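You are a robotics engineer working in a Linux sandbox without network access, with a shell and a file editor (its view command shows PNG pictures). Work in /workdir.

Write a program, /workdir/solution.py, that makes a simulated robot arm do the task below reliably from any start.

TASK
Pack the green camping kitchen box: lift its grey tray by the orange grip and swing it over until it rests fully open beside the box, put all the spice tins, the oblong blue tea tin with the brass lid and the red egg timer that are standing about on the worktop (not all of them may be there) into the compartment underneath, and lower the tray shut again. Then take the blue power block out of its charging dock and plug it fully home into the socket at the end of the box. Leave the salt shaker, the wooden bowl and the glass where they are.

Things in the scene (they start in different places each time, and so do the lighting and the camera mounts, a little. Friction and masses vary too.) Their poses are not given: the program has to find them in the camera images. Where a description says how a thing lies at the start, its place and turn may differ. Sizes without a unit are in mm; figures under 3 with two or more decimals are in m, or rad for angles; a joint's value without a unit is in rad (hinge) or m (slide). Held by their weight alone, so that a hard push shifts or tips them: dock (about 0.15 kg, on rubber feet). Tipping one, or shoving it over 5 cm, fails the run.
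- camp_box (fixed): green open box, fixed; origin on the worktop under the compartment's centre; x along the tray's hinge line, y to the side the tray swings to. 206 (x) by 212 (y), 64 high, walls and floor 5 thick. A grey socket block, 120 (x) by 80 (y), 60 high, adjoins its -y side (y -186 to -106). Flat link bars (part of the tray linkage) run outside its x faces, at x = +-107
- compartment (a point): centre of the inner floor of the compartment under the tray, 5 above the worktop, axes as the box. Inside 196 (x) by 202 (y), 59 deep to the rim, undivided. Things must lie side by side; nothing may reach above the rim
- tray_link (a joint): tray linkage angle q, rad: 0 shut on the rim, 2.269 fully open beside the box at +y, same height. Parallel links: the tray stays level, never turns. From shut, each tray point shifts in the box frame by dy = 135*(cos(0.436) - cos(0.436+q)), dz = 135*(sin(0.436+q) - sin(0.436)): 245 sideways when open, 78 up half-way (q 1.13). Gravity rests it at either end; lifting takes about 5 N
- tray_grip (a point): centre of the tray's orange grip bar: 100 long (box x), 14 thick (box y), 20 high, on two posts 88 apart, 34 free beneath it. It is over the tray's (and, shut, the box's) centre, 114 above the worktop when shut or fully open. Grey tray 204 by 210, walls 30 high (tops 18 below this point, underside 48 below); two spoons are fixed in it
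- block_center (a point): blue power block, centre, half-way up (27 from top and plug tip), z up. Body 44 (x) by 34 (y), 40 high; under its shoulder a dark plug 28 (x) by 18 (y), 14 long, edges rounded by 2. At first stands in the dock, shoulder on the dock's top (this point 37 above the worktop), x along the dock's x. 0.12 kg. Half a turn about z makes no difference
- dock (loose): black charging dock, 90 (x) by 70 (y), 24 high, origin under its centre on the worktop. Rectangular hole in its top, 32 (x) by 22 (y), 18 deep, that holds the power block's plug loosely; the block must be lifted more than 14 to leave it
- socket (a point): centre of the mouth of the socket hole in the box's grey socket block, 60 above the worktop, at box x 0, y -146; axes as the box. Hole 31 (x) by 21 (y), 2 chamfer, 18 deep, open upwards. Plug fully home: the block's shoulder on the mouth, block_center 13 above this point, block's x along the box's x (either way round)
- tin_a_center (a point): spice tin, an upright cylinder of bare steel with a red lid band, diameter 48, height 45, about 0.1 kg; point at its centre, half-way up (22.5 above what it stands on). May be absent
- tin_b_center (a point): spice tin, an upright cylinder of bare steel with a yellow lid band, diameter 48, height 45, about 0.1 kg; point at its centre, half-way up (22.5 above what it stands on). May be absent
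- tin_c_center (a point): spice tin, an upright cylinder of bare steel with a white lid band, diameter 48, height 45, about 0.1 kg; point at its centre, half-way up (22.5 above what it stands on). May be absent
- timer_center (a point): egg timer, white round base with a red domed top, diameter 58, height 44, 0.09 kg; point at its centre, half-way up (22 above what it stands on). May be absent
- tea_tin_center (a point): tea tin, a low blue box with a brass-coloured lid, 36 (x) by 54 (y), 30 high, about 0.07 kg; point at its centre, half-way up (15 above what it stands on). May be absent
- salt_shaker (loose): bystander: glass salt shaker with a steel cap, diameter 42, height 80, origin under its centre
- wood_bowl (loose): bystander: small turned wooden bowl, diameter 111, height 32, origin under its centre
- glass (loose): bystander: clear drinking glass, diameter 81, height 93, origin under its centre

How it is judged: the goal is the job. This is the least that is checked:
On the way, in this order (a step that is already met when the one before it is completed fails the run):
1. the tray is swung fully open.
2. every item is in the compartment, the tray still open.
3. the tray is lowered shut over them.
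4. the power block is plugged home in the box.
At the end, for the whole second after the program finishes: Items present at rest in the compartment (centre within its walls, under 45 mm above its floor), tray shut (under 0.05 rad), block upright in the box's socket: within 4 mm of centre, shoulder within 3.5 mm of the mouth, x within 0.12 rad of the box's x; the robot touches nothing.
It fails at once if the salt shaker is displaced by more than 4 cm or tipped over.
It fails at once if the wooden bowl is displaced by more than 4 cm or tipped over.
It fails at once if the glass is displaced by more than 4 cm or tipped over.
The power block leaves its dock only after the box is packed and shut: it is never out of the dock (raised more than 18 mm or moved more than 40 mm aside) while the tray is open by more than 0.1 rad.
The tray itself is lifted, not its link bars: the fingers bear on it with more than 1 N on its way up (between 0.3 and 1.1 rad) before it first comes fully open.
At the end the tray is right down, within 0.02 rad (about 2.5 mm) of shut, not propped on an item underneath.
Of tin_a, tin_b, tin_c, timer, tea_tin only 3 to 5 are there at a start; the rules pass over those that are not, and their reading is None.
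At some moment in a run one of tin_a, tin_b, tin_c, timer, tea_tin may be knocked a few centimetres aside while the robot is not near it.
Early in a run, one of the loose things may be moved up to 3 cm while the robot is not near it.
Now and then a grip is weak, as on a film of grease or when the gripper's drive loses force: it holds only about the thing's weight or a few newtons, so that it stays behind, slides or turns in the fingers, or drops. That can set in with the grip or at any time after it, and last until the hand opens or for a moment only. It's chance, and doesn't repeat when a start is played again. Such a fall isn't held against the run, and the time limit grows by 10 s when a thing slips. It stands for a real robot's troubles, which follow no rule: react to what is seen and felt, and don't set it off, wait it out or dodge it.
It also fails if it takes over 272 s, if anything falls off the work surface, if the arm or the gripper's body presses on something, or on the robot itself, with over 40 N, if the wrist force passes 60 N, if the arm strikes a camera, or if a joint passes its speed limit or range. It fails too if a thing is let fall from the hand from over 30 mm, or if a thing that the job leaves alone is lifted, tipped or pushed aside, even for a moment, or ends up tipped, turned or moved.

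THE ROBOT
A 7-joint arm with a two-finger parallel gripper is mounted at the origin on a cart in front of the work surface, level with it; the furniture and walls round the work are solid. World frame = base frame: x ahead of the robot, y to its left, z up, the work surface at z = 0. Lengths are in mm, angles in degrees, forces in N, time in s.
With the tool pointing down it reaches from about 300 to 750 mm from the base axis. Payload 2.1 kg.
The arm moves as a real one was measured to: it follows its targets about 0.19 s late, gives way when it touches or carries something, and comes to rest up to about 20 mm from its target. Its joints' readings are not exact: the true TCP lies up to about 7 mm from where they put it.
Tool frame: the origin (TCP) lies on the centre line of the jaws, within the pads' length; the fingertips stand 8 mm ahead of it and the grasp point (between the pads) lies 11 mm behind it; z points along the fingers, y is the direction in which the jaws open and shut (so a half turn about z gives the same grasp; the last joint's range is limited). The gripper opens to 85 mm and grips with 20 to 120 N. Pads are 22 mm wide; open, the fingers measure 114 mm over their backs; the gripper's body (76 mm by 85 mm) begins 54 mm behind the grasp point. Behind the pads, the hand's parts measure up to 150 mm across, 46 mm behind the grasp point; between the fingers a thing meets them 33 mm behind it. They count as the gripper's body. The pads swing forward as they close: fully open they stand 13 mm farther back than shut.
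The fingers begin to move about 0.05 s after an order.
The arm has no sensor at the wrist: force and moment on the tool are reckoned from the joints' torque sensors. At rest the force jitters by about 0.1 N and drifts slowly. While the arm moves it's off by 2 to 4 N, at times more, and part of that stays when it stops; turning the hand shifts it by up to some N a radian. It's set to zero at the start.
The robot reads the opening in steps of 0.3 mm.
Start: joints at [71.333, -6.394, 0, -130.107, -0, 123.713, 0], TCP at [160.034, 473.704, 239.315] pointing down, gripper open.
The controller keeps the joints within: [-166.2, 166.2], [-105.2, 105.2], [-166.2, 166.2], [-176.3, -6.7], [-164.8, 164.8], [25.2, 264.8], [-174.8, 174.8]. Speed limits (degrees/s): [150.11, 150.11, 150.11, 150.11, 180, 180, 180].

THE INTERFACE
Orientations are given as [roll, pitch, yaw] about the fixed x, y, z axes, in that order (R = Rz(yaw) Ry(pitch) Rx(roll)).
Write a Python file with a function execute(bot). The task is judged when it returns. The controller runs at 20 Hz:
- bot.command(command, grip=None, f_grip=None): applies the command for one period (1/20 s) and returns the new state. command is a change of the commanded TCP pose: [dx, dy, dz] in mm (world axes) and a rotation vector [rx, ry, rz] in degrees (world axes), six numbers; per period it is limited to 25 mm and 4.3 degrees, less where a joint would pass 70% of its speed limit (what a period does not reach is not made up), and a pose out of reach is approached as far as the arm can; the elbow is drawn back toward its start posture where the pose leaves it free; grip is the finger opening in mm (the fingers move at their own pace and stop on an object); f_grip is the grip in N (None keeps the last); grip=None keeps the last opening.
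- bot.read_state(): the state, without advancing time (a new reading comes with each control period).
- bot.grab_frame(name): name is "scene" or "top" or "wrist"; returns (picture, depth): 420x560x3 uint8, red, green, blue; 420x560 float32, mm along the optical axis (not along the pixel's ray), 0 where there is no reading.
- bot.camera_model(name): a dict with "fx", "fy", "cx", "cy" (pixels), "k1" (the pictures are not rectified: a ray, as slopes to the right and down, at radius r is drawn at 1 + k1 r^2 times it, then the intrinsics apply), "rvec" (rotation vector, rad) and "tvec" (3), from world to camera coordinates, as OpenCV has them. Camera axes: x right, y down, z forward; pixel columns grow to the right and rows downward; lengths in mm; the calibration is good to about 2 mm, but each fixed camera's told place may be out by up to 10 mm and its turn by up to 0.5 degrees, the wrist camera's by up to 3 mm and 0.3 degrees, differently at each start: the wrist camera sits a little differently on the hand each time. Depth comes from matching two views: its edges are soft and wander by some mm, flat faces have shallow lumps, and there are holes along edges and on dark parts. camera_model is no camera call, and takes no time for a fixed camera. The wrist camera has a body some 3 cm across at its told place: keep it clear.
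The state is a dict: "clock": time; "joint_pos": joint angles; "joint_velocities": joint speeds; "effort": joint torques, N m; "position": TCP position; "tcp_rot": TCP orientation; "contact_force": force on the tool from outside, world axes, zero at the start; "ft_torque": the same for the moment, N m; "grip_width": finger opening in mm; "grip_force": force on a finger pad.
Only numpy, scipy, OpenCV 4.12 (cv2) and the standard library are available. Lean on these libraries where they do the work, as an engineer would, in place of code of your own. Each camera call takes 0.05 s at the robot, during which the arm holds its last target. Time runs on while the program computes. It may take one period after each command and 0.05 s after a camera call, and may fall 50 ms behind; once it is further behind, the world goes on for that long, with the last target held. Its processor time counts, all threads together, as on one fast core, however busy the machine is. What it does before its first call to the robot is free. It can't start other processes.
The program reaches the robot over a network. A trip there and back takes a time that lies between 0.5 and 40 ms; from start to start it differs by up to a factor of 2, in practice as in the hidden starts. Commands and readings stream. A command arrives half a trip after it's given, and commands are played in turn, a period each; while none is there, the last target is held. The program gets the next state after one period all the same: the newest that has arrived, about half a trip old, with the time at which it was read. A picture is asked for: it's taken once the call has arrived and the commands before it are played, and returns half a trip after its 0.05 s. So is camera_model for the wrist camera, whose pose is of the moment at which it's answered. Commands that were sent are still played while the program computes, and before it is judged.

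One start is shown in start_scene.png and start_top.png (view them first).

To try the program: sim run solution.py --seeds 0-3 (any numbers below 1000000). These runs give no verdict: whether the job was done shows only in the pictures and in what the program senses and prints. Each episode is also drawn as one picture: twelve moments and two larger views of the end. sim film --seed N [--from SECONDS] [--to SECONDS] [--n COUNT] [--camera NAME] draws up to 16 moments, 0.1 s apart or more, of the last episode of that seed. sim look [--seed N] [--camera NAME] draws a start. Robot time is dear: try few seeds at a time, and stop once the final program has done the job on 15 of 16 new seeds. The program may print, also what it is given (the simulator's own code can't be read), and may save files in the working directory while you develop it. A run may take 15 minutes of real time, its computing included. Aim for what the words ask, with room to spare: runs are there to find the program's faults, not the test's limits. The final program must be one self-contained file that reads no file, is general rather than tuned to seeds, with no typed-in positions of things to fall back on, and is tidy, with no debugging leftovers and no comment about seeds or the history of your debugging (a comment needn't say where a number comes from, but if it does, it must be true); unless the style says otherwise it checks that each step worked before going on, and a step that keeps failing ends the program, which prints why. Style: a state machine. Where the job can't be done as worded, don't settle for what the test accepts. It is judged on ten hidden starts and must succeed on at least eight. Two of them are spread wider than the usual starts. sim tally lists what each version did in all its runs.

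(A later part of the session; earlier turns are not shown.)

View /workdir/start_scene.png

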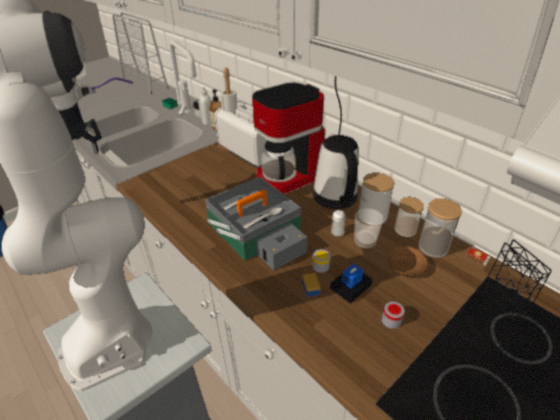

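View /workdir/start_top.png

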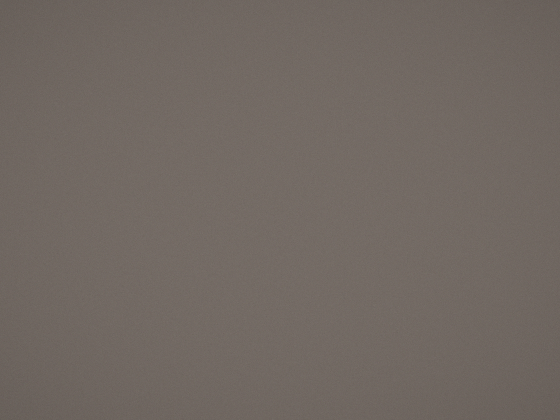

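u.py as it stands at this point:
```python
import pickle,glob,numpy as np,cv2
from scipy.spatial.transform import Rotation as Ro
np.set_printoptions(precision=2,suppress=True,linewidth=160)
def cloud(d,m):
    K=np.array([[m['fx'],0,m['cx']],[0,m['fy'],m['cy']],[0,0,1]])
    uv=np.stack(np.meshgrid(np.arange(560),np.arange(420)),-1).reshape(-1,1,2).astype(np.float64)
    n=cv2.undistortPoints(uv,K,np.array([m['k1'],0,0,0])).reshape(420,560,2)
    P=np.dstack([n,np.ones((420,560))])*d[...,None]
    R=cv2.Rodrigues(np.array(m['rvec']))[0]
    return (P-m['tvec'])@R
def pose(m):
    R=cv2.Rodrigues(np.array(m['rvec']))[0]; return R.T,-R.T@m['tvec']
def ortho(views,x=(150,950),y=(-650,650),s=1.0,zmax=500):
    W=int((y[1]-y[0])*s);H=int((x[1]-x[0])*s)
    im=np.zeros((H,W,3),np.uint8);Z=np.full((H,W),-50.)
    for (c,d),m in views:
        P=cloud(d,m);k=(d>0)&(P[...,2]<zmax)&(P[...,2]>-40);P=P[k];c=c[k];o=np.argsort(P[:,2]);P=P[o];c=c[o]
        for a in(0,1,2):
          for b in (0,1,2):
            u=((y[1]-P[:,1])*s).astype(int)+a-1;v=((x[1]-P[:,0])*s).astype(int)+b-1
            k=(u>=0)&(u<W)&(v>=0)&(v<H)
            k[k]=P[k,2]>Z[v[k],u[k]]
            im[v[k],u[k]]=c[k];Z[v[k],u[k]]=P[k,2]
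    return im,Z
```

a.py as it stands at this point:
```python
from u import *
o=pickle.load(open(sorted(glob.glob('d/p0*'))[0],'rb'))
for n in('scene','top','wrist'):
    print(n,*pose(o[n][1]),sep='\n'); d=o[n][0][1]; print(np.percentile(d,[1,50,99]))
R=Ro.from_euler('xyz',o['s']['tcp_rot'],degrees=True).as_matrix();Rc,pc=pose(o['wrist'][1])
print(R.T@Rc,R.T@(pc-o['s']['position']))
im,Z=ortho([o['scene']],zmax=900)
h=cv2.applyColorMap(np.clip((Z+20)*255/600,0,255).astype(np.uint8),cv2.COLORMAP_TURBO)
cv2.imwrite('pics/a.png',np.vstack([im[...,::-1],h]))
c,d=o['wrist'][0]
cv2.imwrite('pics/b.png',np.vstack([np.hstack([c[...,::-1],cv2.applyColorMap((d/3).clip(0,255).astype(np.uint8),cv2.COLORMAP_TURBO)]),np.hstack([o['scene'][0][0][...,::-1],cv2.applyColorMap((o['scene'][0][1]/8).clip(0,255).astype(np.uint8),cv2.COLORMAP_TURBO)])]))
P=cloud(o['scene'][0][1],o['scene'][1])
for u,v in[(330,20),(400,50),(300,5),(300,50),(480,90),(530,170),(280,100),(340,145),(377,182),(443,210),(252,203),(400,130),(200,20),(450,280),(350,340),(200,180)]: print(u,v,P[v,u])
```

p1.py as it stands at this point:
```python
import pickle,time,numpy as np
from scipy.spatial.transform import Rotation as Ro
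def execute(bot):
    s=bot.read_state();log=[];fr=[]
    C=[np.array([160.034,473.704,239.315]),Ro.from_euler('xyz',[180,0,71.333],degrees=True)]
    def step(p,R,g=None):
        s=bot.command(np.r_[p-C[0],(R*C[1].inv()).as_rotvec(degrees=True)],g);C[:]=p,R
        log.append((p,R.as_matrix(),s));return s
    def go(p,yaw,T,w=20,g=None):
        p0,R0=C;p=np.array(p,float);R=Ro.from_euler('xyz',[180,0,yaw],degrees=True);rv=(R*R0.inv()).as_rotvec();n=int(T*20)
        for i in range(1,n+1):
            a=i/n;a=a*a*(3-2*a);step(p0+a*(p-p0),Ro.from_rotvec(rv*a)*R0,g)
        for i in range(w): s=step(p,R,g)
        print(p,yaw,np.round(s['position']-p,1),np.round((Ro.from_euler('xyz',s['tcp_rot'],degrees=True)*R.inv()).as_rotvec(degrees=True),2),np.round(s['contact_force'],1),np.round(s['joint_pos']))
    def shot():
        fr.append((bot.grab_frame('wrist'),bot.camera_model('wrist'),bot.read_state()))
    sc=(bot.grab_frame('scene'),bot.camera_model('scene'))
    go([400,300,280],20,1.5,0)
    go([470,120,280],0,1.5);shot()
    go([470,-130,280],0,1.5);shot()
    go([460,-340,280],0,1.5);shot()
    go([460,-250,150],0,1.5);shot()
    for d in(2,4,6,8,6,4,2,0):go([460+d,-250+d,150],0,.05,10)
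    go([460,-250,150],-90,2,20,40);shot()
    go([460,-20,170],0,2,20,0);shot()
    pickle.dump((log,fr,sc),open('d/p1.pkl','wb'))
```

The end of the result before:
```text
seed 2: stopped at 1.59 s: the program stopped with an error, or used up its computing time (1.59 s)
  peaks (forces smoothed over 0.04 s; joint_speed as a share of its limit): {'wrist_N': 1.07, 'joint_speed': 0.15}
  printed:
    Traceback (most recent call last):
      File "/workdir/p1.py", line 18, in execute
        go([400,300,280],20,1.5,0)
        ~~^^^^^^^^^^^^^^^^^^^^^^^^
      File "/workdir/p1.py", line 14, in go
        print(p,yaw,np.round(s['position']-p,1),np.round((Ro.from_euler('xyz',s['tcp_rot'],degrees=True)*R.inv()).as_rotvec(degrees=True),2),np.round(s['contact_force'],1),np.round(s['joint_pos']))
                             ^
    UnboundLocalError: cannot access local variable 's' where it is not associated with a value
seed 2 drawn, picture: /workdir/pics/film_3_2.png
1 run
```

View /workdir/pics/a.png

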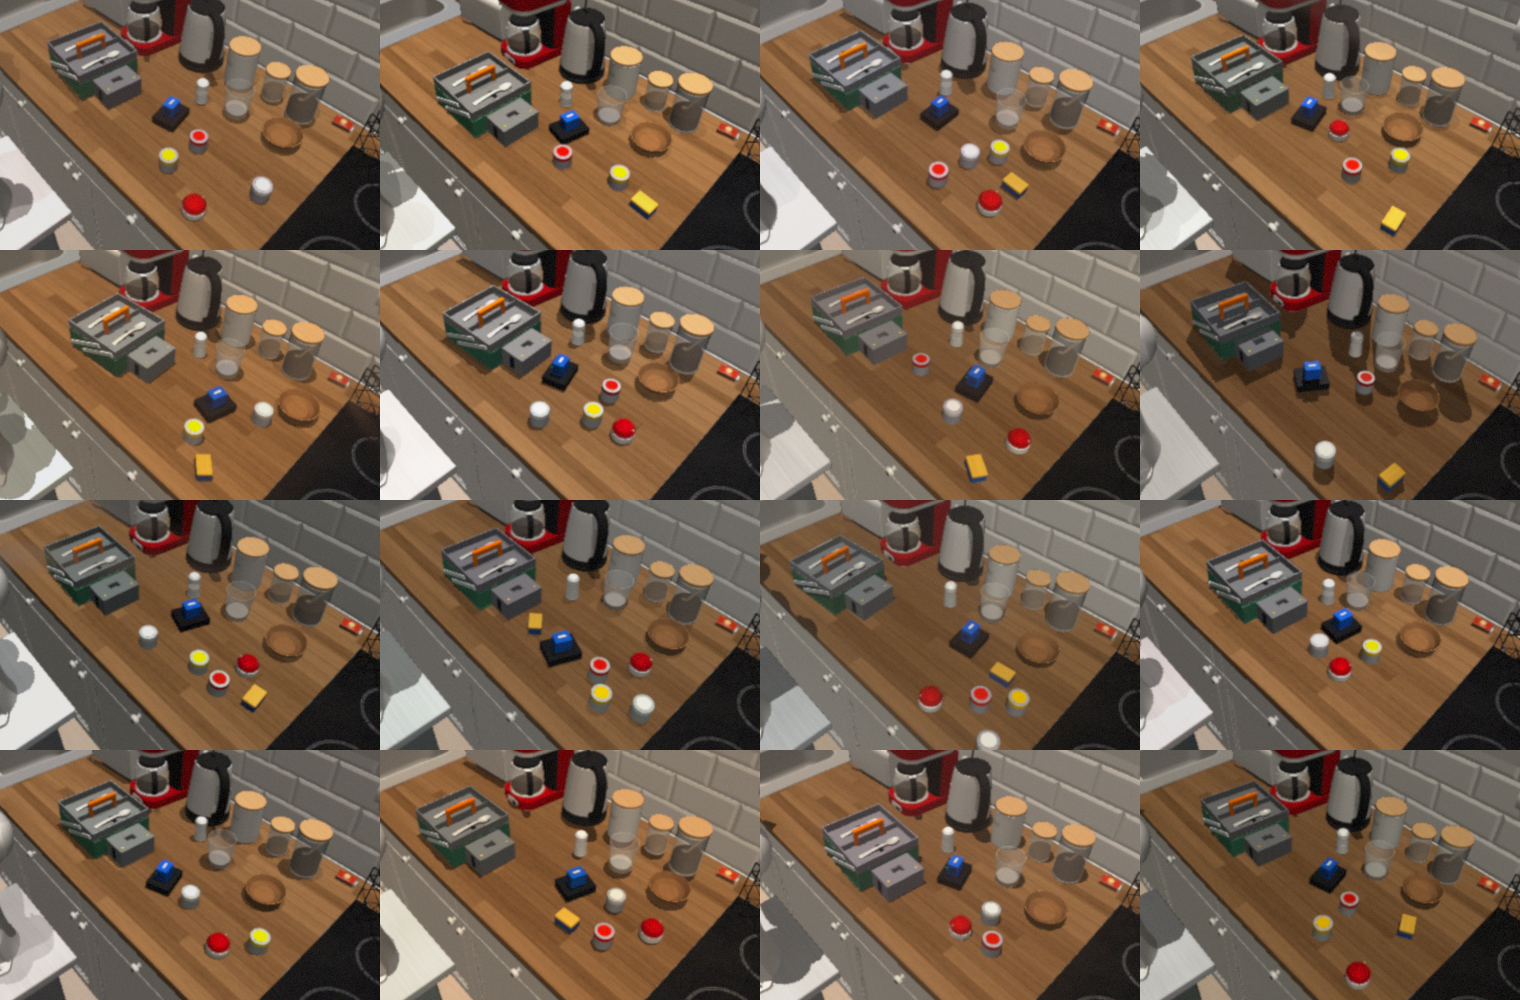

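```bash
cd /workdir; sed -i 's/        for i in range(w): s=step(p,R,g)/        for i in range(w): step(p,R,g)\n        s=bot.read_state()/' p1.py; sim run p1.py --seeds 6
cat > a.py <<'E'
from u import *
log,fr,sc=pickle.load(open('d/p1.pkl','rb'))
T=[]
for (c,d),m,s in fr:
    z=cloud(d,m)[...,2]; h=cv2.applyColorMap(np.clip((z+10)*2,0,255).astype(np.uint8),cv2.COLORMAP_TURBO);h[d==0]=0
    T.append(np.hstack([c[...,::-1],h]))
    R=Ro.from_euler('xyz',s['tcp_rot'],degrees=True).as_matrix();Rc,pc=pose(m);print(R.T@(pc-s['position']),s['grip_width'])
cv2.imwrite('pics/a.png',np.vstack(T[:3]));cv2.imwrite('pics/b.png',np.vstack(T[3:]))
for i,(p,R,s) in enumerate(log):
    if 25<i<135 and i%2==0 or 225<i<320 and i%2==0: print(i,round(s['clock'],2),p,s['position']-p,s['contact_force'])
E
python3 a.py
```

View /workdir/pics/a.png

View /workdir/pics/b.png

```text
seed 6: ran (23.97 s)
  peaks (forces smoothed over 0.04 s; joint_speed as a share of its limit): {'wrist_N': 1.07, 'joint_speed': 0.37}
  printed:
    [400. 300. 280.] 20 [-17.8   6.6 -10. ] [0.83 0.42 4.26] [ 2.3 -3.  -0.1] [  51.  -10.  -12. -129.   -1.  120.   15.]
    [470. 120. 280.] 0 [ 2.3  0.5 -6.9] [-0.39  0.24 -0.67] [ 3.3 -5.1 -0.7] [  27.  -11.  -12. -129.   -3.  118.   17.]
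    [ 470. -130.  280.] 0 [-6.3  0.9 -7.2] [-0.49  0.52 -0.48] [ 2.3 -4.4 -0.6] [   1.  -12.  -15. -130.   -4.  118.  -12.]
    [ 460. -340.  280.] 0 [-4.1  1.7 -8. ] [-0.68  0.43 -0.34] [ 2.2 -4.8  0.4] [ -23.    3.  -13. -114.   -0.  117.  -36.]
    [ 460. -250.  150.] 0 [-4.4  0.8 -4.3] [0.35 1.44 0.99] [ 2.1 -5.8  0.3] [ -25.    6.   -4. -131.   -0.  135.  -29.]
    [ 462. -248.  150.] 0 [-4.7  1.8 -4.3] [0.38 1.4  1.  ] [ 2.  -6.2  1.3] [ -25.    6.   -3. -131.   -0.  135.  -29.]
    [ 464. -246.  150.] 0 [-5.3  2.2 -4.3] [0.4  1.36 0.98] [ 2.3 -5.6  0.1] [ -25.    6.   -3. -131.   -0.  135.  -29.]
    [ 466. -244.  150.] 0 [-5.9  2.6 -4.3] [0.42 1.32 0.96] [ 2.5 -6.1 -0.1] [ -25.    6.   -2. -131.   -0.  135.  -29.]
    [ 468. -242.  150.] 0 [-6.6  2.9 -4.2] [0.44 1.29 0.95] [ 2.5 -5.9 -0.4] [ -26.    6.   -2. -131.   -0.  135.  -28.]
    [ 466. -244.  150.] 0 [-5.9  2.3 -4.2] [0.44 1.29 0.63] [ 2.3 -5.5  0.3] [ -26.    6.   -2. -131.   -0.  135.  -28.]
    [ 464. -246.  150.] 0 [-5.   2.2 -4.2] [0.45 1.28 0.37] [ 2.7 -5.3  0.5] [ -26.    6.   -2. -131.   -0.  135.  -28.]
    [ 462. -248.  150.] 0 [-4.1  2.1 -4.2] [0.45 1.28 0.1 ] [ 3.  -4.3  0.3] [ -27.    6.   -2. -131.   -0.  135.  -28.]
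    [ 460. -250.  150.] 0 [-3.3  2.  -4.2] [ 0.46  1.28 -0.16] [ 2.7 -4.8  0.6] [ -27.    6.   -2. -131.   -0.  135.  -28.]
    [ 460. -250.  150.] -90 [-4.1  0.5 -4.2] [0.43 1.3  0.96] [-2.7 -9.6  0.2] [ -26.    6.   -2. -131.   -0.  135.   60.]
    [460. -20. 170.] 0 [ 1.2 -2.  -8.5] [-0.57  1.21 -0.48] [ 2.3 -5.2  0.1] [  -9.   -5.    6. -141.   -0.  135.   -2.]
seed 6 drawn, picture: /workdir/pics/film_4_6.png
1 run
[ -75.88  -16.15 -135.96] 85.544
[ -75.88  -16.15 -135.96] 85.544
[ -75.88  -16.16 -135.96] 85.544
[ -75.88  -16.16 -135.96] 85.544
[ -75.88  -16.16 -135.96] 39.88199999999999
[ -75.88  -16.15 -135.96] 0.0
26 1.42 [393.28 304.86 278.86] [-30.75  19.04 -15.22] [ 2.02 -3.23  0.35]
28 1.52 [399.22 300.57 279.87] [-22.77  11.   -11.82] [ 1.76 -3.37  0.54]
30 1.62 [400.23 299.41 280.  ] [-13.28   3.25  -8.5 ] [ 2.72 -3.71  0.44]
32 1.72 [401.96 294.96 280.  ] [-8.65  2.83 -6.82] [ 3.02 -4.07 -0.78]
34 1.82 [405.19 286.67 280.  ] [-9.16  9.15 -6.81] [ 1.42 -3.34 -1.23]
36 1.92 [409.65 275.17 280.  ] [-11.99  18.19  -7.54] [ 1.09 -2.29 -0.78]
38 2.02 [415.12 261.12 280.  ] [-14.2   26.9   -7.78] [ 1.94 -2.44 -0.44]
40 2.12 [421.33 245.15 280.  ] [-14.78  33.82  -7.97] [ 1.31 -1.8  -0.22]
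42 2.22 [428.04 227.89 280.  ] [-14.02  38.73  -8.2 ] [ 1.61 -2.87  0.19]
44 2.32 [435. 210. 280.] [-12.44  41.7   -8.5 ] [ 2.37 -3.32  0.2 ]
46 2.42 [441.96 192.11 280.  ] [-10.79  42.62  -8.88] [ 2.   -3.33 -0.01]
48 2.52 [448.67 174.85 280.  ] [-9.52 41.68 -9.08] [ 3.35 -3.94 -0.16]
50 2.62 [454.88 158.88 280.  ] [-8.47 39.22 -8.96] [ 2.11 -3.86 -0.01]
52 2.72 [460.35 144.83 280.  ] [-7.37 35.49 -8.66] [ 2.05 -4.37  1.29]
54 2.82 [464.81 133.33 280.  ] [-5.97 30.57 -8.35] [ 2.22 -4.91  0.01]
56 2.92 [468.04 125.04 280.  ] [-4.28 24.43 -8.28] [ 2.85 -4.8   0.9 ]
58 3.02 [469.77 120.59 280.  ] [-2.36 17.03 -8.34] [ 2.86 -4.64 -0.05]
60 3.12 [470. 120. 280.] [-0.09  8.82 -8.35] [ 2.71 -5.21  0.36]
62 3.22 [470. 120. 280.] [ 1.37  3.36 -8.35] [ 3.26 -5.02  0.45]
64 3.32 [470. 120. 280.] [ 1.97  1.08 -8.31] [ 3.63 -5.5  -0.24]
66 3.42 [470. 120. 280.] [ 2.03  0.91 -8.14] [ 3.48 -5.4  -0.13]
68 3.52 [470. 120. 280.] [ 1.93  1.44 -7.92] [ 3.61 -5.39 -0.16]
70 3.62 [470. 120. 280.] [ 1.87  1.76 -7.7 ] [ 3.56 -5.54 -0.3 ]
72 3.72 [470. 120. 280.] [ 1.92  1.66 -7.51] [ 3.2  -5.4  -0.35]
74 3.82 [470. 120. 280.] [ 2.03  1.33 -7.32] [ 3.31 -5.69 -0.41]
76 3.92 [470. 120. 280.] [ 2.14  0.97 -7.16] [ 3.21 -5.28 -0.77]
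78 4.02 [470. 120. 280.] [ 2.24  0.66 -7.  ] [ 3.22 -5.18 -0.9 ]
80 4.22 [470.   119.19 280.  ] [ 2.41  0.96 -6.71] [ 3.53 -5.28 -0.73]
82 4.33 [470. 113. 280.] [ 2.46  6.97 -6.63] [ 3.24 -5.19 -0.68]
84 4.42 [470.   101.48 280.  ] [ 2.64 17.4  -6.7 ] [ 3.12 -4.88 -0.61]
86 4.53 [470.    85.52 280.  ] [ 3.26 28.94 -7.23] [ 2.73 -5.09 -0.3 ]
88 4.62 [470.  66. 280.] [ 4.37 39.16 -8.23] [ 1.94 -4.28 -0.18]
90 4.72 [470.    43.81 280.  ] [ 5.45 47.29 -9.1 ] [ 2.17 -3.97 -0.69]
92 4.83 [470.    19.85 280.  ] [ 6.32 52.77 -9.43] [ 2.24 -3.19 -0.6 ]
94 4.92 [470.  -5. 280.] [ 6.91 55.27 -9.25] [ 2.73 -4.91 -0.25]
96 5.03 [470.   -29.85 280.  ] [ 7.01 55.19 -8.81] [ 2.06 -4.18  0.71]
98 5.12 [470.   -53.81 280.  ] [ 6.61 53.4  -8.34] [ 2.72 -5.18 -0.48]
100 5.22 [470. -76. 280.] [ 5.78 50.16 -8.05] [ 1.69 -5.16  0.25]
102 5.33 [470.   -95.52 280.  ] [ 3.83 45.6  -8.48] [ 1.97 -4.74  0.43]
104 5.42 [ 470.   -111.48  280.  ] [ 0.97 39.74 -9.03] [ 3.16 -4.63  0.57]
106 5.53 [ 470. -123.  280.] [-2.16 32.41 -9.25] [ 2.07 -5.3   0.52]
108 5.62 [ 470.   -129.19  280.  ] [-4.58 23.08 -8.52] [ 3.17 -5.38  0.09]
110 5.72 [ 470. -130.  280.] [-5.96 12.31 -7.37] [ 2.57 -4.69  0.44]
112 5.83 [ 470. -130.  280.] [-6.46  5.19 -6.73] [ 1.7  -5.56  0.27]
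114 5.92 [ 470. -130.  280.] [-6.51  2.21 -6.8 ] [ 2.56 -5.22  0.08]
116 6.03 [ 470. -130.  280.] [-6.28  1.96 -7.1 ] [ 2.51 -4.36 -0.45]
118 6.12 [ 470. -130.  280.] [-5.98  2.62 -7.36] [ 2.64 -4.24 -0.1 ]
120 6.22 [ 470. -130.  280.] [-5.82  2.96 -7.48] [ 2.99 -4.29 -0.07]
122 6.33 [ 470. -130.  280.] [-5.85  2.73 -7.5 ] [ 2.99 -4.11 -0.03]
124 6.42 [ 470. -130.  280.] [-5.99  2.17 -7.44] [ 2.49 -4.43 -0.14]
126 6.53 [ 470. -130.  280.] [-6.15  1.56 -7.35] [ 2.09 -4.57 -0.54]
128 6.62 [ 470. -130.  280.] [-6.28  1.06 -7.27] [ 2.4  -4.6  -0.55]
130 6.84 [ 469.97 -130.68  280.  ] [-6.44  1.01 -7.2 ] [ 2.71 -4.34 -0.76]
132 6.94 [ 469.72 -135.88  280.  ] [-6.25  6.03 -7.24] [ 2.76 -4.13 -0.67]
134 7.04 [ 469.26 -145.56  280.  ] [-5.94 14.81 -7.27] [ 2.16 -3.66 -0.48]
226 11.76 [ 460. -250.  150.] [-4.64  0.36 -4.28] [ 2.4  -5.54  0.4 ]
228 11.86 [ 460. -250.  150.] [-4.5   0.62 -4.28] [ 2.24 -5.86  0.37]
230 12.07 [ 462. -248.  150.] [-6.27 -0.96 -4.29] [ 2.06 -5.7   0.27]
232 12.18 [ 462. -248.  150.] [-6.2  -0.86 -4.29] [ 1.93 -6.13  0.34]
234 12.28 [ 462. -248.  150.] [-5.62  0.08 -4.27] [ 2.23 -6.    0.39]
236 12.38 [ 462. -248.  150.] [-5.01  1.18 -4.27] [ 1.79 -6.19  1.01]
238 12.47 [ 462. -248.  150.] [-4.7   1.72 -4.27] [ 1.75 -6.09  1.18]
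240 12.57 [ 462. -248.  150.] [-4.68  1.76 -4.28] [ 1.96 -6.15  1.3 ]
242 12.68 [ 464. -246.  150.] [-6.78 -0.42 -4.28] [ 2.02 -6.24  1.03]
244 12.78 [ 464. -246.  150.] [-6.55 -0.09 -4.27] [ 2.25 -6.62  0.77]
246 12.88 [ 464. -246.  150.] [-5.89  1.06 -4.27] [ 2.06 -5.51  0.36]
248 12.97 [ 464. -246.  150.] [-5.41  1.93 -4.27] [ 2.44 -5.49  0.47]
250 13.07 [ 464. -246.  150.] [-5.25  2.21 -4.27] [ 2.31 -5.5   0.22]
252 13.18 [ 466. -244.  150.] [-7.3   0.12 -4.27] [ 2.36 -5.54  0.08]
254 13.28 [ 466. -244.  150.] [-7.33  0.04 -4.27] [ 2.35 -5.91  0.09]
256 13.38 [ 466. -244.  150.] [-6.81  0.91 -4.25] [ 2.44 -5.51 -0.15]
258 13.47 [ 466. -244.  150.] [-6.23  1.96 -4.25] [ 2.41 -5.58 -0.34]
260 13.57 [ 466. -244.  150.] [-5.94  2.48 -4.25] [ 2.51 -6.02 -0.21]
262 13.68 [ 466. -244.  150.] [-5.9   2.55 -4.25] [ 2.52 -6.1  -0.07]
264 13.78 [ 468. -242.  150.] [-7.97  0.43 -4.25] [ 2.47 -6.05 -0.04]
266 13.88 [ 468. -242.  150.] [-7.73  0.78 -4.24] [ 2.57 -6.56 -0.13]
268 13.97 [ 468. -242.  150.] [-7.12  1.87 -4.23] [ 2.46 -6.2  -0.43]
270 14.07 [ 468. -242.  150.] [-6.7   2.64 -4.23] [ 2.5  -6.02 -0.43]
272 14.18 [ 468. -242.  150.] [-6.58  2.86 -4.23] [ 2.56 -5.89 -0.34]
274 14.28 [ 466. -244.  150.] [-4.6   4.82 -4.23] [ 2.52 -6.   -0.54]
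276 14.38 [ 466. -244.  150.] [-4.7   4.63 -4.23] [ 2.95 -5.67 -0.38]
278 14.47 [ 466. -244.  150.] [-5.18  3.71 -4.23] [ 2.47 -5.62 -0.15]
280 14.57 [ 466. -244.  150.] [-5.67  2.77 -4.23] [ 2.02 -5.59  0.01]
282 14.68 [ 466. -244.  150.] [-5.9   2.34 -4.23] [ 2.32 -5.47  0.26]
284 14.78 [ 466. -244.  150.] [-5.91  2.32 -4.23] [ 2.25 -5.5   0.26]
286 14.88 [ 464. -246.  150.] [-3.83  4.47 -4.23] [ 2.27 -5.32  0.55]
288 14.97 [ 464. -246.  150.] [-4.01  4.13 -4.23] [ 2.41 -4.97  0.66]
290 15.07 [ 464. -246.  150.] [-4.53  3.14 -4.23] [ 2.42 -5.4   0.27]
292 15.18 [ 464. -246.  150.] [-4.91  2.43 -4.23] [ 2.55 -5.33  0.35]
294 15.28 [ 464. -246.  150.] [-5.03  2.2  -4.23] [ 2.66 -5.23  0.52]
296 15.38 [ 462. -248.  150.] [-2.99  4.27 -4.23] [ 2.85 -5.17  0.67]
298 15.47 [ 462. -248.  150.] [-2.96  4.32 -4.23] [ 3.03 -4.82  0.6 ]
300 15.57 [ 462. -248.  150.] [-3.38  3.53 -4.23] [ 2.64 -5.    0.68]
302 15.68 [ 462. -248.  150.] [-3.87  2.61 -4.24] [ 2.68 -4.82  0.77]
304 15.78 [ 462. -248.  150.] [-4.12  2.16 -4.23] [ 2.99 -4.12  0.39]
306 15.88 [ 462. -248.  150.] [-4.14  2.11 -4.23] [ 3.02 -4.31  0.26]
308 15.97 [ 460. -250.  150.] [-2.08  4.24 -4.23] [ 3.1  -4.38  0.2 ]
310 16.07 [ 460. -250.  150.] [-2.25  3.91 -4.23] [ 2.91 -4.31  0.26]
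312 16.18 [ 460. -250.  150.] [-2.78  2.92 -4.23] [ 2.62 -4.5   0.68]
314 16.27 [ 460. -250.  150.] [-3.16  2.22 -4.23] [ 2.7  -4.64  0.59]
316 16.38 [ 460. -250.  150.] [-3.29  1.99 -4.23] [ 2.47 -4.69  0.76]
318 16.48 [ 460. -250.  150.] [-3.25  2.06 -4.23] [ 2.56 -4.74  0.83]
```

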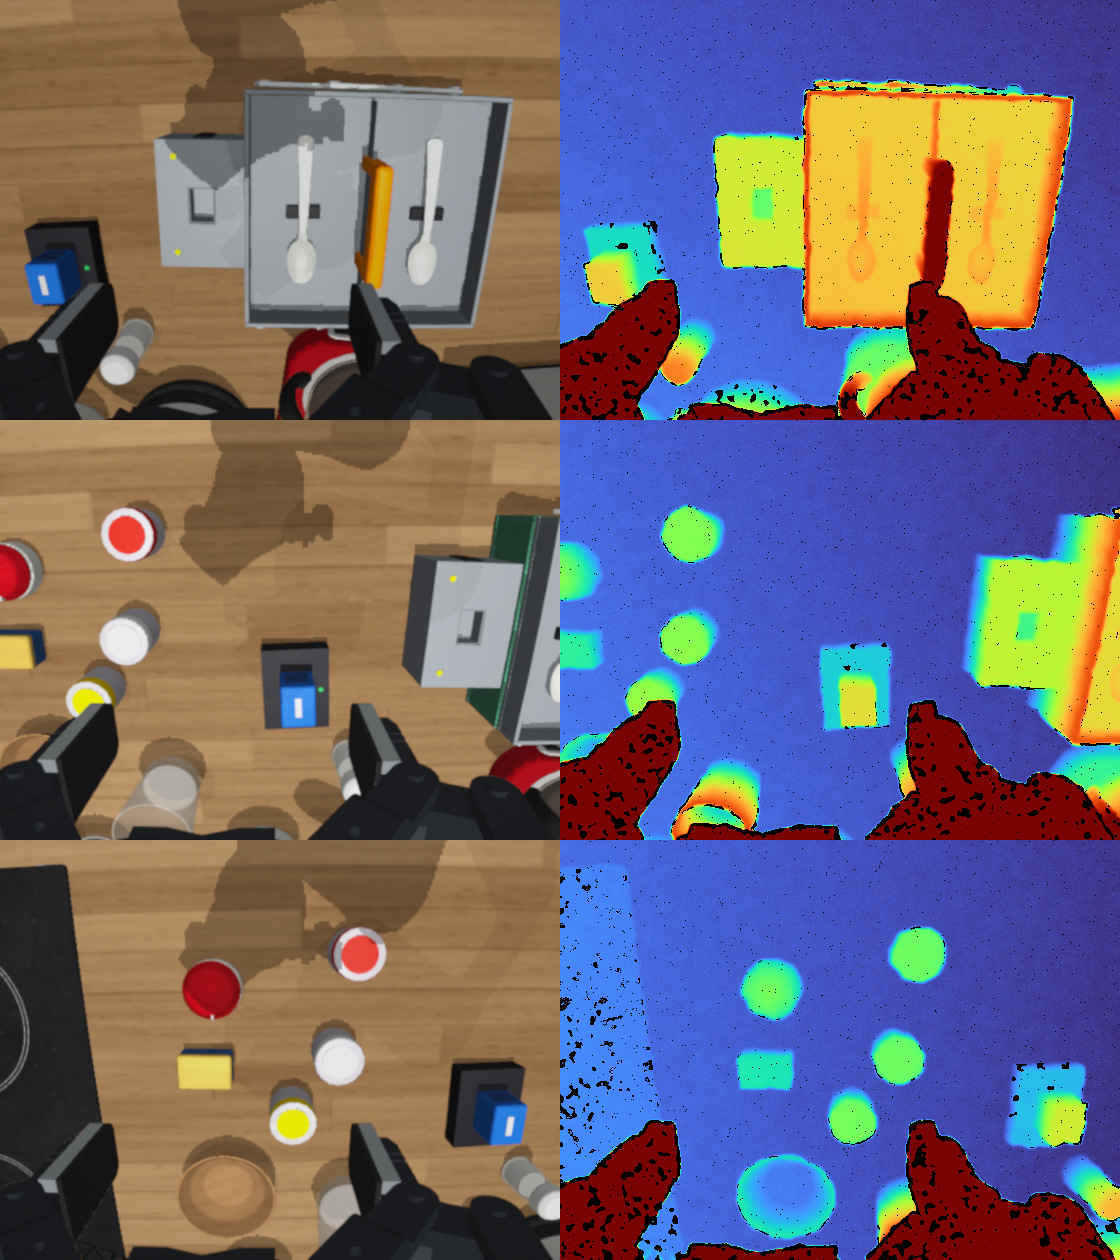

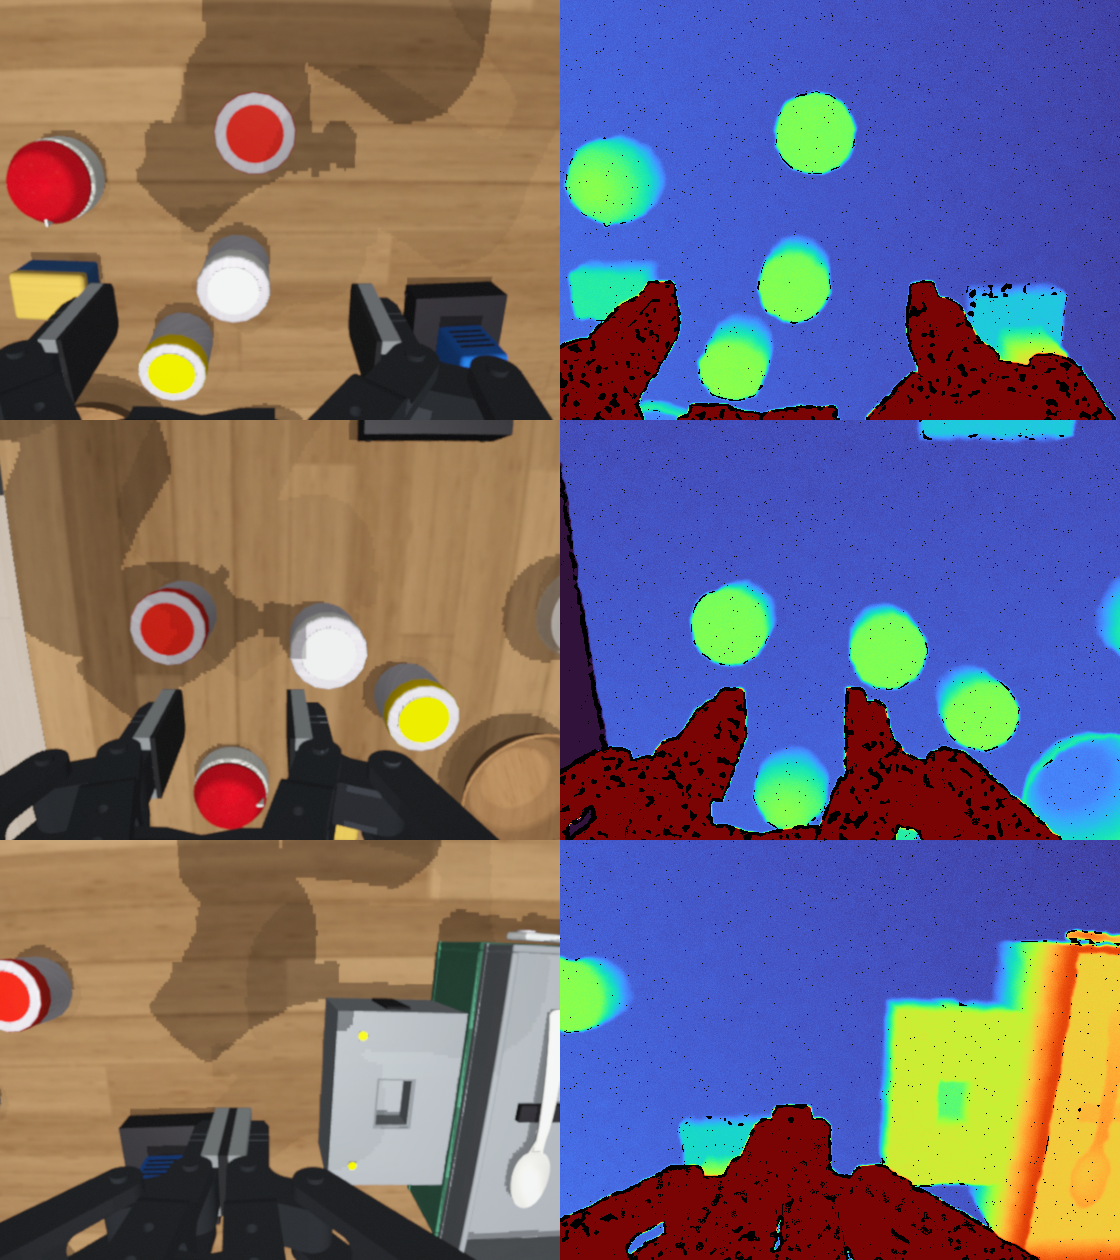

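```bash
cd /workdir; cat > a.py <<'E'
from u import *
log,fr,sc=pickle.load(open('d/p1.pkl','rb'))
T=[]
for (c,d),m,s in fr+[sc+(None,)]:
    P=cloud(d,m);Rc,pc=pose(m);k=(d>0)&(abs(P[...,2])<20)&(P[...,0]>300)&(P[...,0]<800)&(P[...,1]>-490)&(P[...,1]<500);Q=P[k]
    for t in(10,4,3,3):
        A=np.c_[Q[:,:2]-pc[:2],np.ones(len(Q))];w=np.linalg.lstsq(A,Q[:,2],rcond=None)[0];r=Q[:,2]-A@w;Q=Q[abs(r)<t]
    print('cam',pc,'tilt',np.degrees(w[:2]),w[2],r.std())
    z=P[...,2]-(P[...,:2]-pc[:2])@w[:2]-w[2]
    h=cv2.applyColorMap(np.clip(z*25+128,0,255).astype(np.uint8),cv2.COLORMAP_TURBO);h[d==0]=0;T.append(h)
    for lo,hi in((38,52),(54,69)):
      n,L,st,_=cv2.connectedComponentsWithStats(cv2.morphologyEx(((z>lo)&(z<hi)&(d>0)).astype(np.uint8),cv2.MORPH_OPEN,np.ones((2,2))))
      for i in range(1,n):
        if st[i,4]>700:
            q=P[L==i];r=cv2.minAreaRect(q[:,:2].astype(np.float32));print('   ',np.array(r[0]),np.array(r[1]),round(r[2],1),np.median(z[L==i]).round(1))
cv2.imwrite('pics/a.png',np.vstack([np.hstack(T[:3]),np.hstack(T[3:6])]))
# FK
a=[0,0,0,82.5,-82.5,0,88];dd=[333,0,316,0,384,0,0];al=np.radians([0,-90,90,90,-90,90,90])
for _,_,s in log[::60]:
    M=np.eye(4)
    for i,q in enumerate(np.radians(s['joint_pos'])):
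        X=np.eye(4);X[:3,:3]=Ro.from_euler('XZ',[al[i],q]).as_matrix();X[:3,3]=[a[i],-np.sin(al[i])*dd[i],np.cos(al[i])*dd[i]];M=M@X
    R=Ro.from_euler('xyz',s['tcp_rot'],degrees=True).as_matrix()
    print(M[:3,:3].T@(s['position']-M[:3,3]),Ro.from_matrix(M[:3,:3].T@R).as_rotvec(degrees=True))
E
python3 a.py
```

View /workdir/pics/a.png

```text
cam [397.19 138.36 409.33] tilt [ 0.81 -0.75] 0.5787395487620438 0.8693002326814213
    [571.39 178.03] [350.62  68.97] 1.7 42.2
    [478.25  72.62] [ 95.83 185.44] 78.3 60.2
    [505.23  16.1 ] [ 49.93 322.46] 32.7 64.3
cam [ 389.14 -111.34  409.3 ] tilt [ 0.41 -1.04] 0.9167258175825627 0.8686205954341277
    [ 390.19 -194.27] [ 46.68 159.17] 17.1 45.2
    [ 452.69 -201.04] [ 44.92 218.08] 42.6 45.2
    [ 496.22 -215.21] [ 39.11 295.8 ] 38.3 45.4
    [545.05  35.11] [424.73  51.27] 50.1 41.8
    [492.53  -0.73] [225.03 209.8 ] 88.9 60.4
    [497.95 -97.36] [219.01  34.46] 3.8 64.2
cam [ 381.2  -320.03  408.31] tilt [ 0.08 -1.09] 1.7041534358997041 0.8645801068127246
    [ 403.33 -270.54] [47.7  98.75] 0.3 45.5
    [ 414.68 -360.92] [ 39.13 105.68] 40.5 41.5
    [ 461.09 -289.98] [165.4   46.18] 34.9 45.2
    [ 489.82 -321.07] [212.57  44.85] 11.4 45.3
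    [ 476.87 -182.92] [330.5   50.72] 46.4 64.2
cam [ 382.99 -234.99  283.63] tilt [ 0.28 -0.95] 2.132800553287128 0.7309894927714888
    [ 404.47 -244.12] [48.78 47.51] 29.5 45.4
    [ 405.98 -321.89] [ 42.26 174.74] 28.4 41.6
    [ 462.72 -257.68] [159.36  45.71] 0.1 45.3
    [ 491.76 -284.12] [ 45.85 234.25] 76.8 45.3
cam [ 473.88 -174.36  281.92] tilt [ 0.01 -0.91] 1.501572535470999 0.7482538488636795
    [ 421.25 -216.36] [126.19  47.05] 59.0 45.4
    [ 488.59 -237.02] [ 47.14 119.79] 34.7 45.4
    [ 531.31 -257.2 ] [ 47.79 200.74] 40.0 45.3
    [ 462.73 -293.26] [235.03  42.57] 74.4 41.9
cam [388.37  -3.82 298.92] tilt [ 0.58 -0.73] 1.539612684327375 0.7530598536541072
    [453.59  69.45] [158.18 116.05] 12.1 48.4
    [ 398.42 -111.04] [ 47.8  210.02] 18.2 45.2
    [445.21  44.65] [146.69  28.33] 29.5 43.0
    [490.76  55.46] [123.24 202.  ] 88.7 60.3
cam [ -42.1  -635.73  833.47] tilt [0.29 0.1 ] 2.1919154835522376 1.5287303849621265
    [ 270.08 -250.6 ] [979.3  187.92] 60.0 58.9
[  0.   -0.  272.4] [ 0.  0. -0.]
[ -0.   -0.  272.4] [ 0. -0. -0.]
[  0.   -0.  272.4] [ 0.  0. -0.]
[  0.   -0.  272.4] [0. 0. 0.]
[  0.   -0.  272.4] [0. 0. 0.]
[  0.   -0.  272.4] [0. 0. 0.]
[ -0.   -0.  272.4] [ 0. -0.  0.]
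[  0.   -0.  272.4] [ 0. -0. -0.]
```

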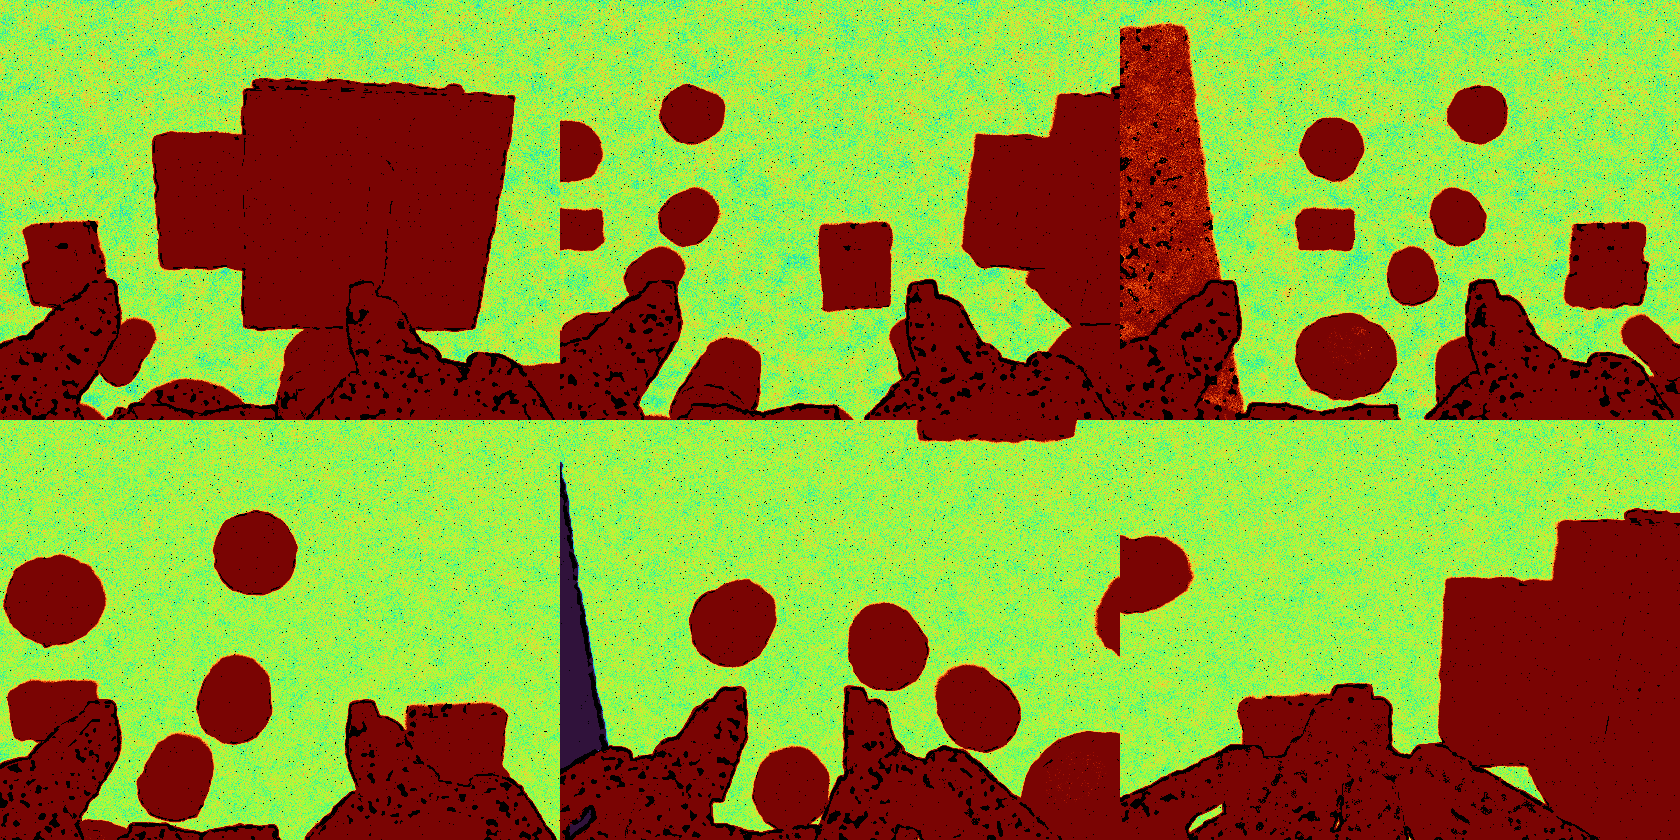

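```bash
cd /workdir; cat > a.py <<'E'
from u import *
log,fr,sc=pickle.load(open('d/p1.pkl','rb'))
c=np.array([l[0] for l in log]);m=np.array([l[2]['position'] for l in log])
for D in(0,1,2,3,4):
  for a in(.2,.25,.3,.35,.4,.5,.7):
    e=c[0].copy();E=[]
    for i in range(len(c)): e+=a*(c[max(i-D,0)]-e);E.append(e.copy())
    r=(m-np.array(E))[35:180,1]
    if r.std()<3:print(D,a,r.std())
(cc,d),mm=sc;P=cloud(d,mm);g=cv2.morphologyEx(d,cv2.MORPH_GRADIENT,np.ones((3,3)))
Q=P[(d>0)&(g<25)&(P[...,2]>400)&(P[...,0]>380)&(P[...,0]<720)]
for y in range(-600,600,50):
    q=Q[abs(Q[:,1]-y)<25]
    if len(q):print(y,len(q),q.min(0)[[0,2]],np.percentile(q[:,2],1))
print(np.__version__)
(c,d),m,s=fr[0];P=cloud(d,m);h=cv2.cvtColor(c,cv2.COLOR_RGB2HSV)
for u,v in[(385,200),(50,290),(100,50),(270,250),(180,200),(300,265)]:print(c[v,u],h[v,u],P[v,u])
for s in range(4,20):
    h=cv2.cvtColor(cv2.imread(f'pics/look_{s}.png'),cv2.COLOR_BGR2HSV)[140:240,170:290].reshape(-1,3);k=(h[:,0]>5)&(h[:,0]<25)
    k2=k&(h[:,1]>200);print(s,k2.sum(),np.median(h[k2],0),np.median(h[k],0))
E
python3 a.py
```

```text
2 0.3 2.122193306659211
3 0.35 2.1203243242456318
3 0.4 1.2675359994375681
3 0.5 2.2012380822326385
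4 0.5 2.6264851116849424
4 0.7 1.1734146293256702
-600 617 [430.8  511.23] 513.5520347929893
-550 1484 [430.14 511.28] 518.1878916462567
-500 3144 [615.19 504.28] 508.29827868961604
-450 4158 [617.27 503.49] 507.5706963497557
-400 3819 [619.76 503.39] 507.761850436379
-350 3177 [618.58 504.08] 508.9494711641279
-300 2657 [618.13 505.06] 509.63725106504234
-250 2274 [619.01 505.16] 508.49463634252703
-200 1880 [618.26 506.04] 510.06941612057943
-150 1620 [618.52 505.5 ] 508.43837466002816
-100 1351 [616.6  507.27] 510.35740837562327
-50 1142 [618.96 507.08] 509.2035426076773
0 1102 [618.71 507.22] 510.54059320658365
50 874 [601.06 510.58] 515.3789797597819
100 679 [600.57 513.14] 518.88996403865
150 581 [621.86 505.77] 508.21236628367376
200 581 [620.15 507.92] 510.1325306561824
250 431 [621.   510.15] 513.3726926360895
300 374 [620.04 510.44] 513.3338072442258
350 348 [617.7  511.02] 513.03108728665
400 273 [619.92 511.55] 512.3225896488059
450 265 [616.86 510.61] 511.10075116812465
500 174 [616.87 513.34] 513.773354080862
550 180 [619.59 508.44] 508.75970965056877
2.3.5
[214 161   0] [ 23 255 214] [476.   217.64 125.46]
[ 32 110 203] [106 215 203] [579.99 -86.98  70.65]
[130  97  62] [ 15 133 130] [354.75 -35.65   1.87]
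[156 162 166] [102  15 166] [537.11 130.25  73.07]
[163 169 173] [102  15 173] [491.51  48.91  63.78]
[212 213 210] [ 40   4 213] [551.64 157.72  74.54]
4 135 [ 13. 227. 157.] [ 14. 138. 131.]
5 208 [ 13.  255.  137.5] [ 15.  72. 148.]
6 170 [ 14.  242.5 154.5] [ 14. 136. 134.]
7 158 [ 14.  230.  150.5] [ 15. 110. 132.]
8 164 [ 13. 233. 158.] [ 14.  71. 144.]
9 179 [ 14. 255. 150.] [ 14. 135. 149.]
10 170 [ 12. 221. 165.] [ 14.  63. 121.]
11 202 [ 13. 252. 120.] [ 14. 139. 101.]
12 125 [ 14. 233. 174.] [ 15. 135. 121.]
13 210 [ 13.  255.  132.5] [ 15. 138. 120.]
14 131 [ 13. 220. 153.] [ 15.  71. 112.]
15 204 [ 13. 255. 136.] [ 14. 141. 135.]
16 181 [ 13. 255. 130.] [ 14. 142. 136.]
17 220 [ 13. 255. 142.] [ 14.  73. 128.]
18 190 [ 13.  230.5 152.5] [ 14. 141. 136.]
19 191 [ 13. 255. 120.] [ 15. 133. 104.]
```

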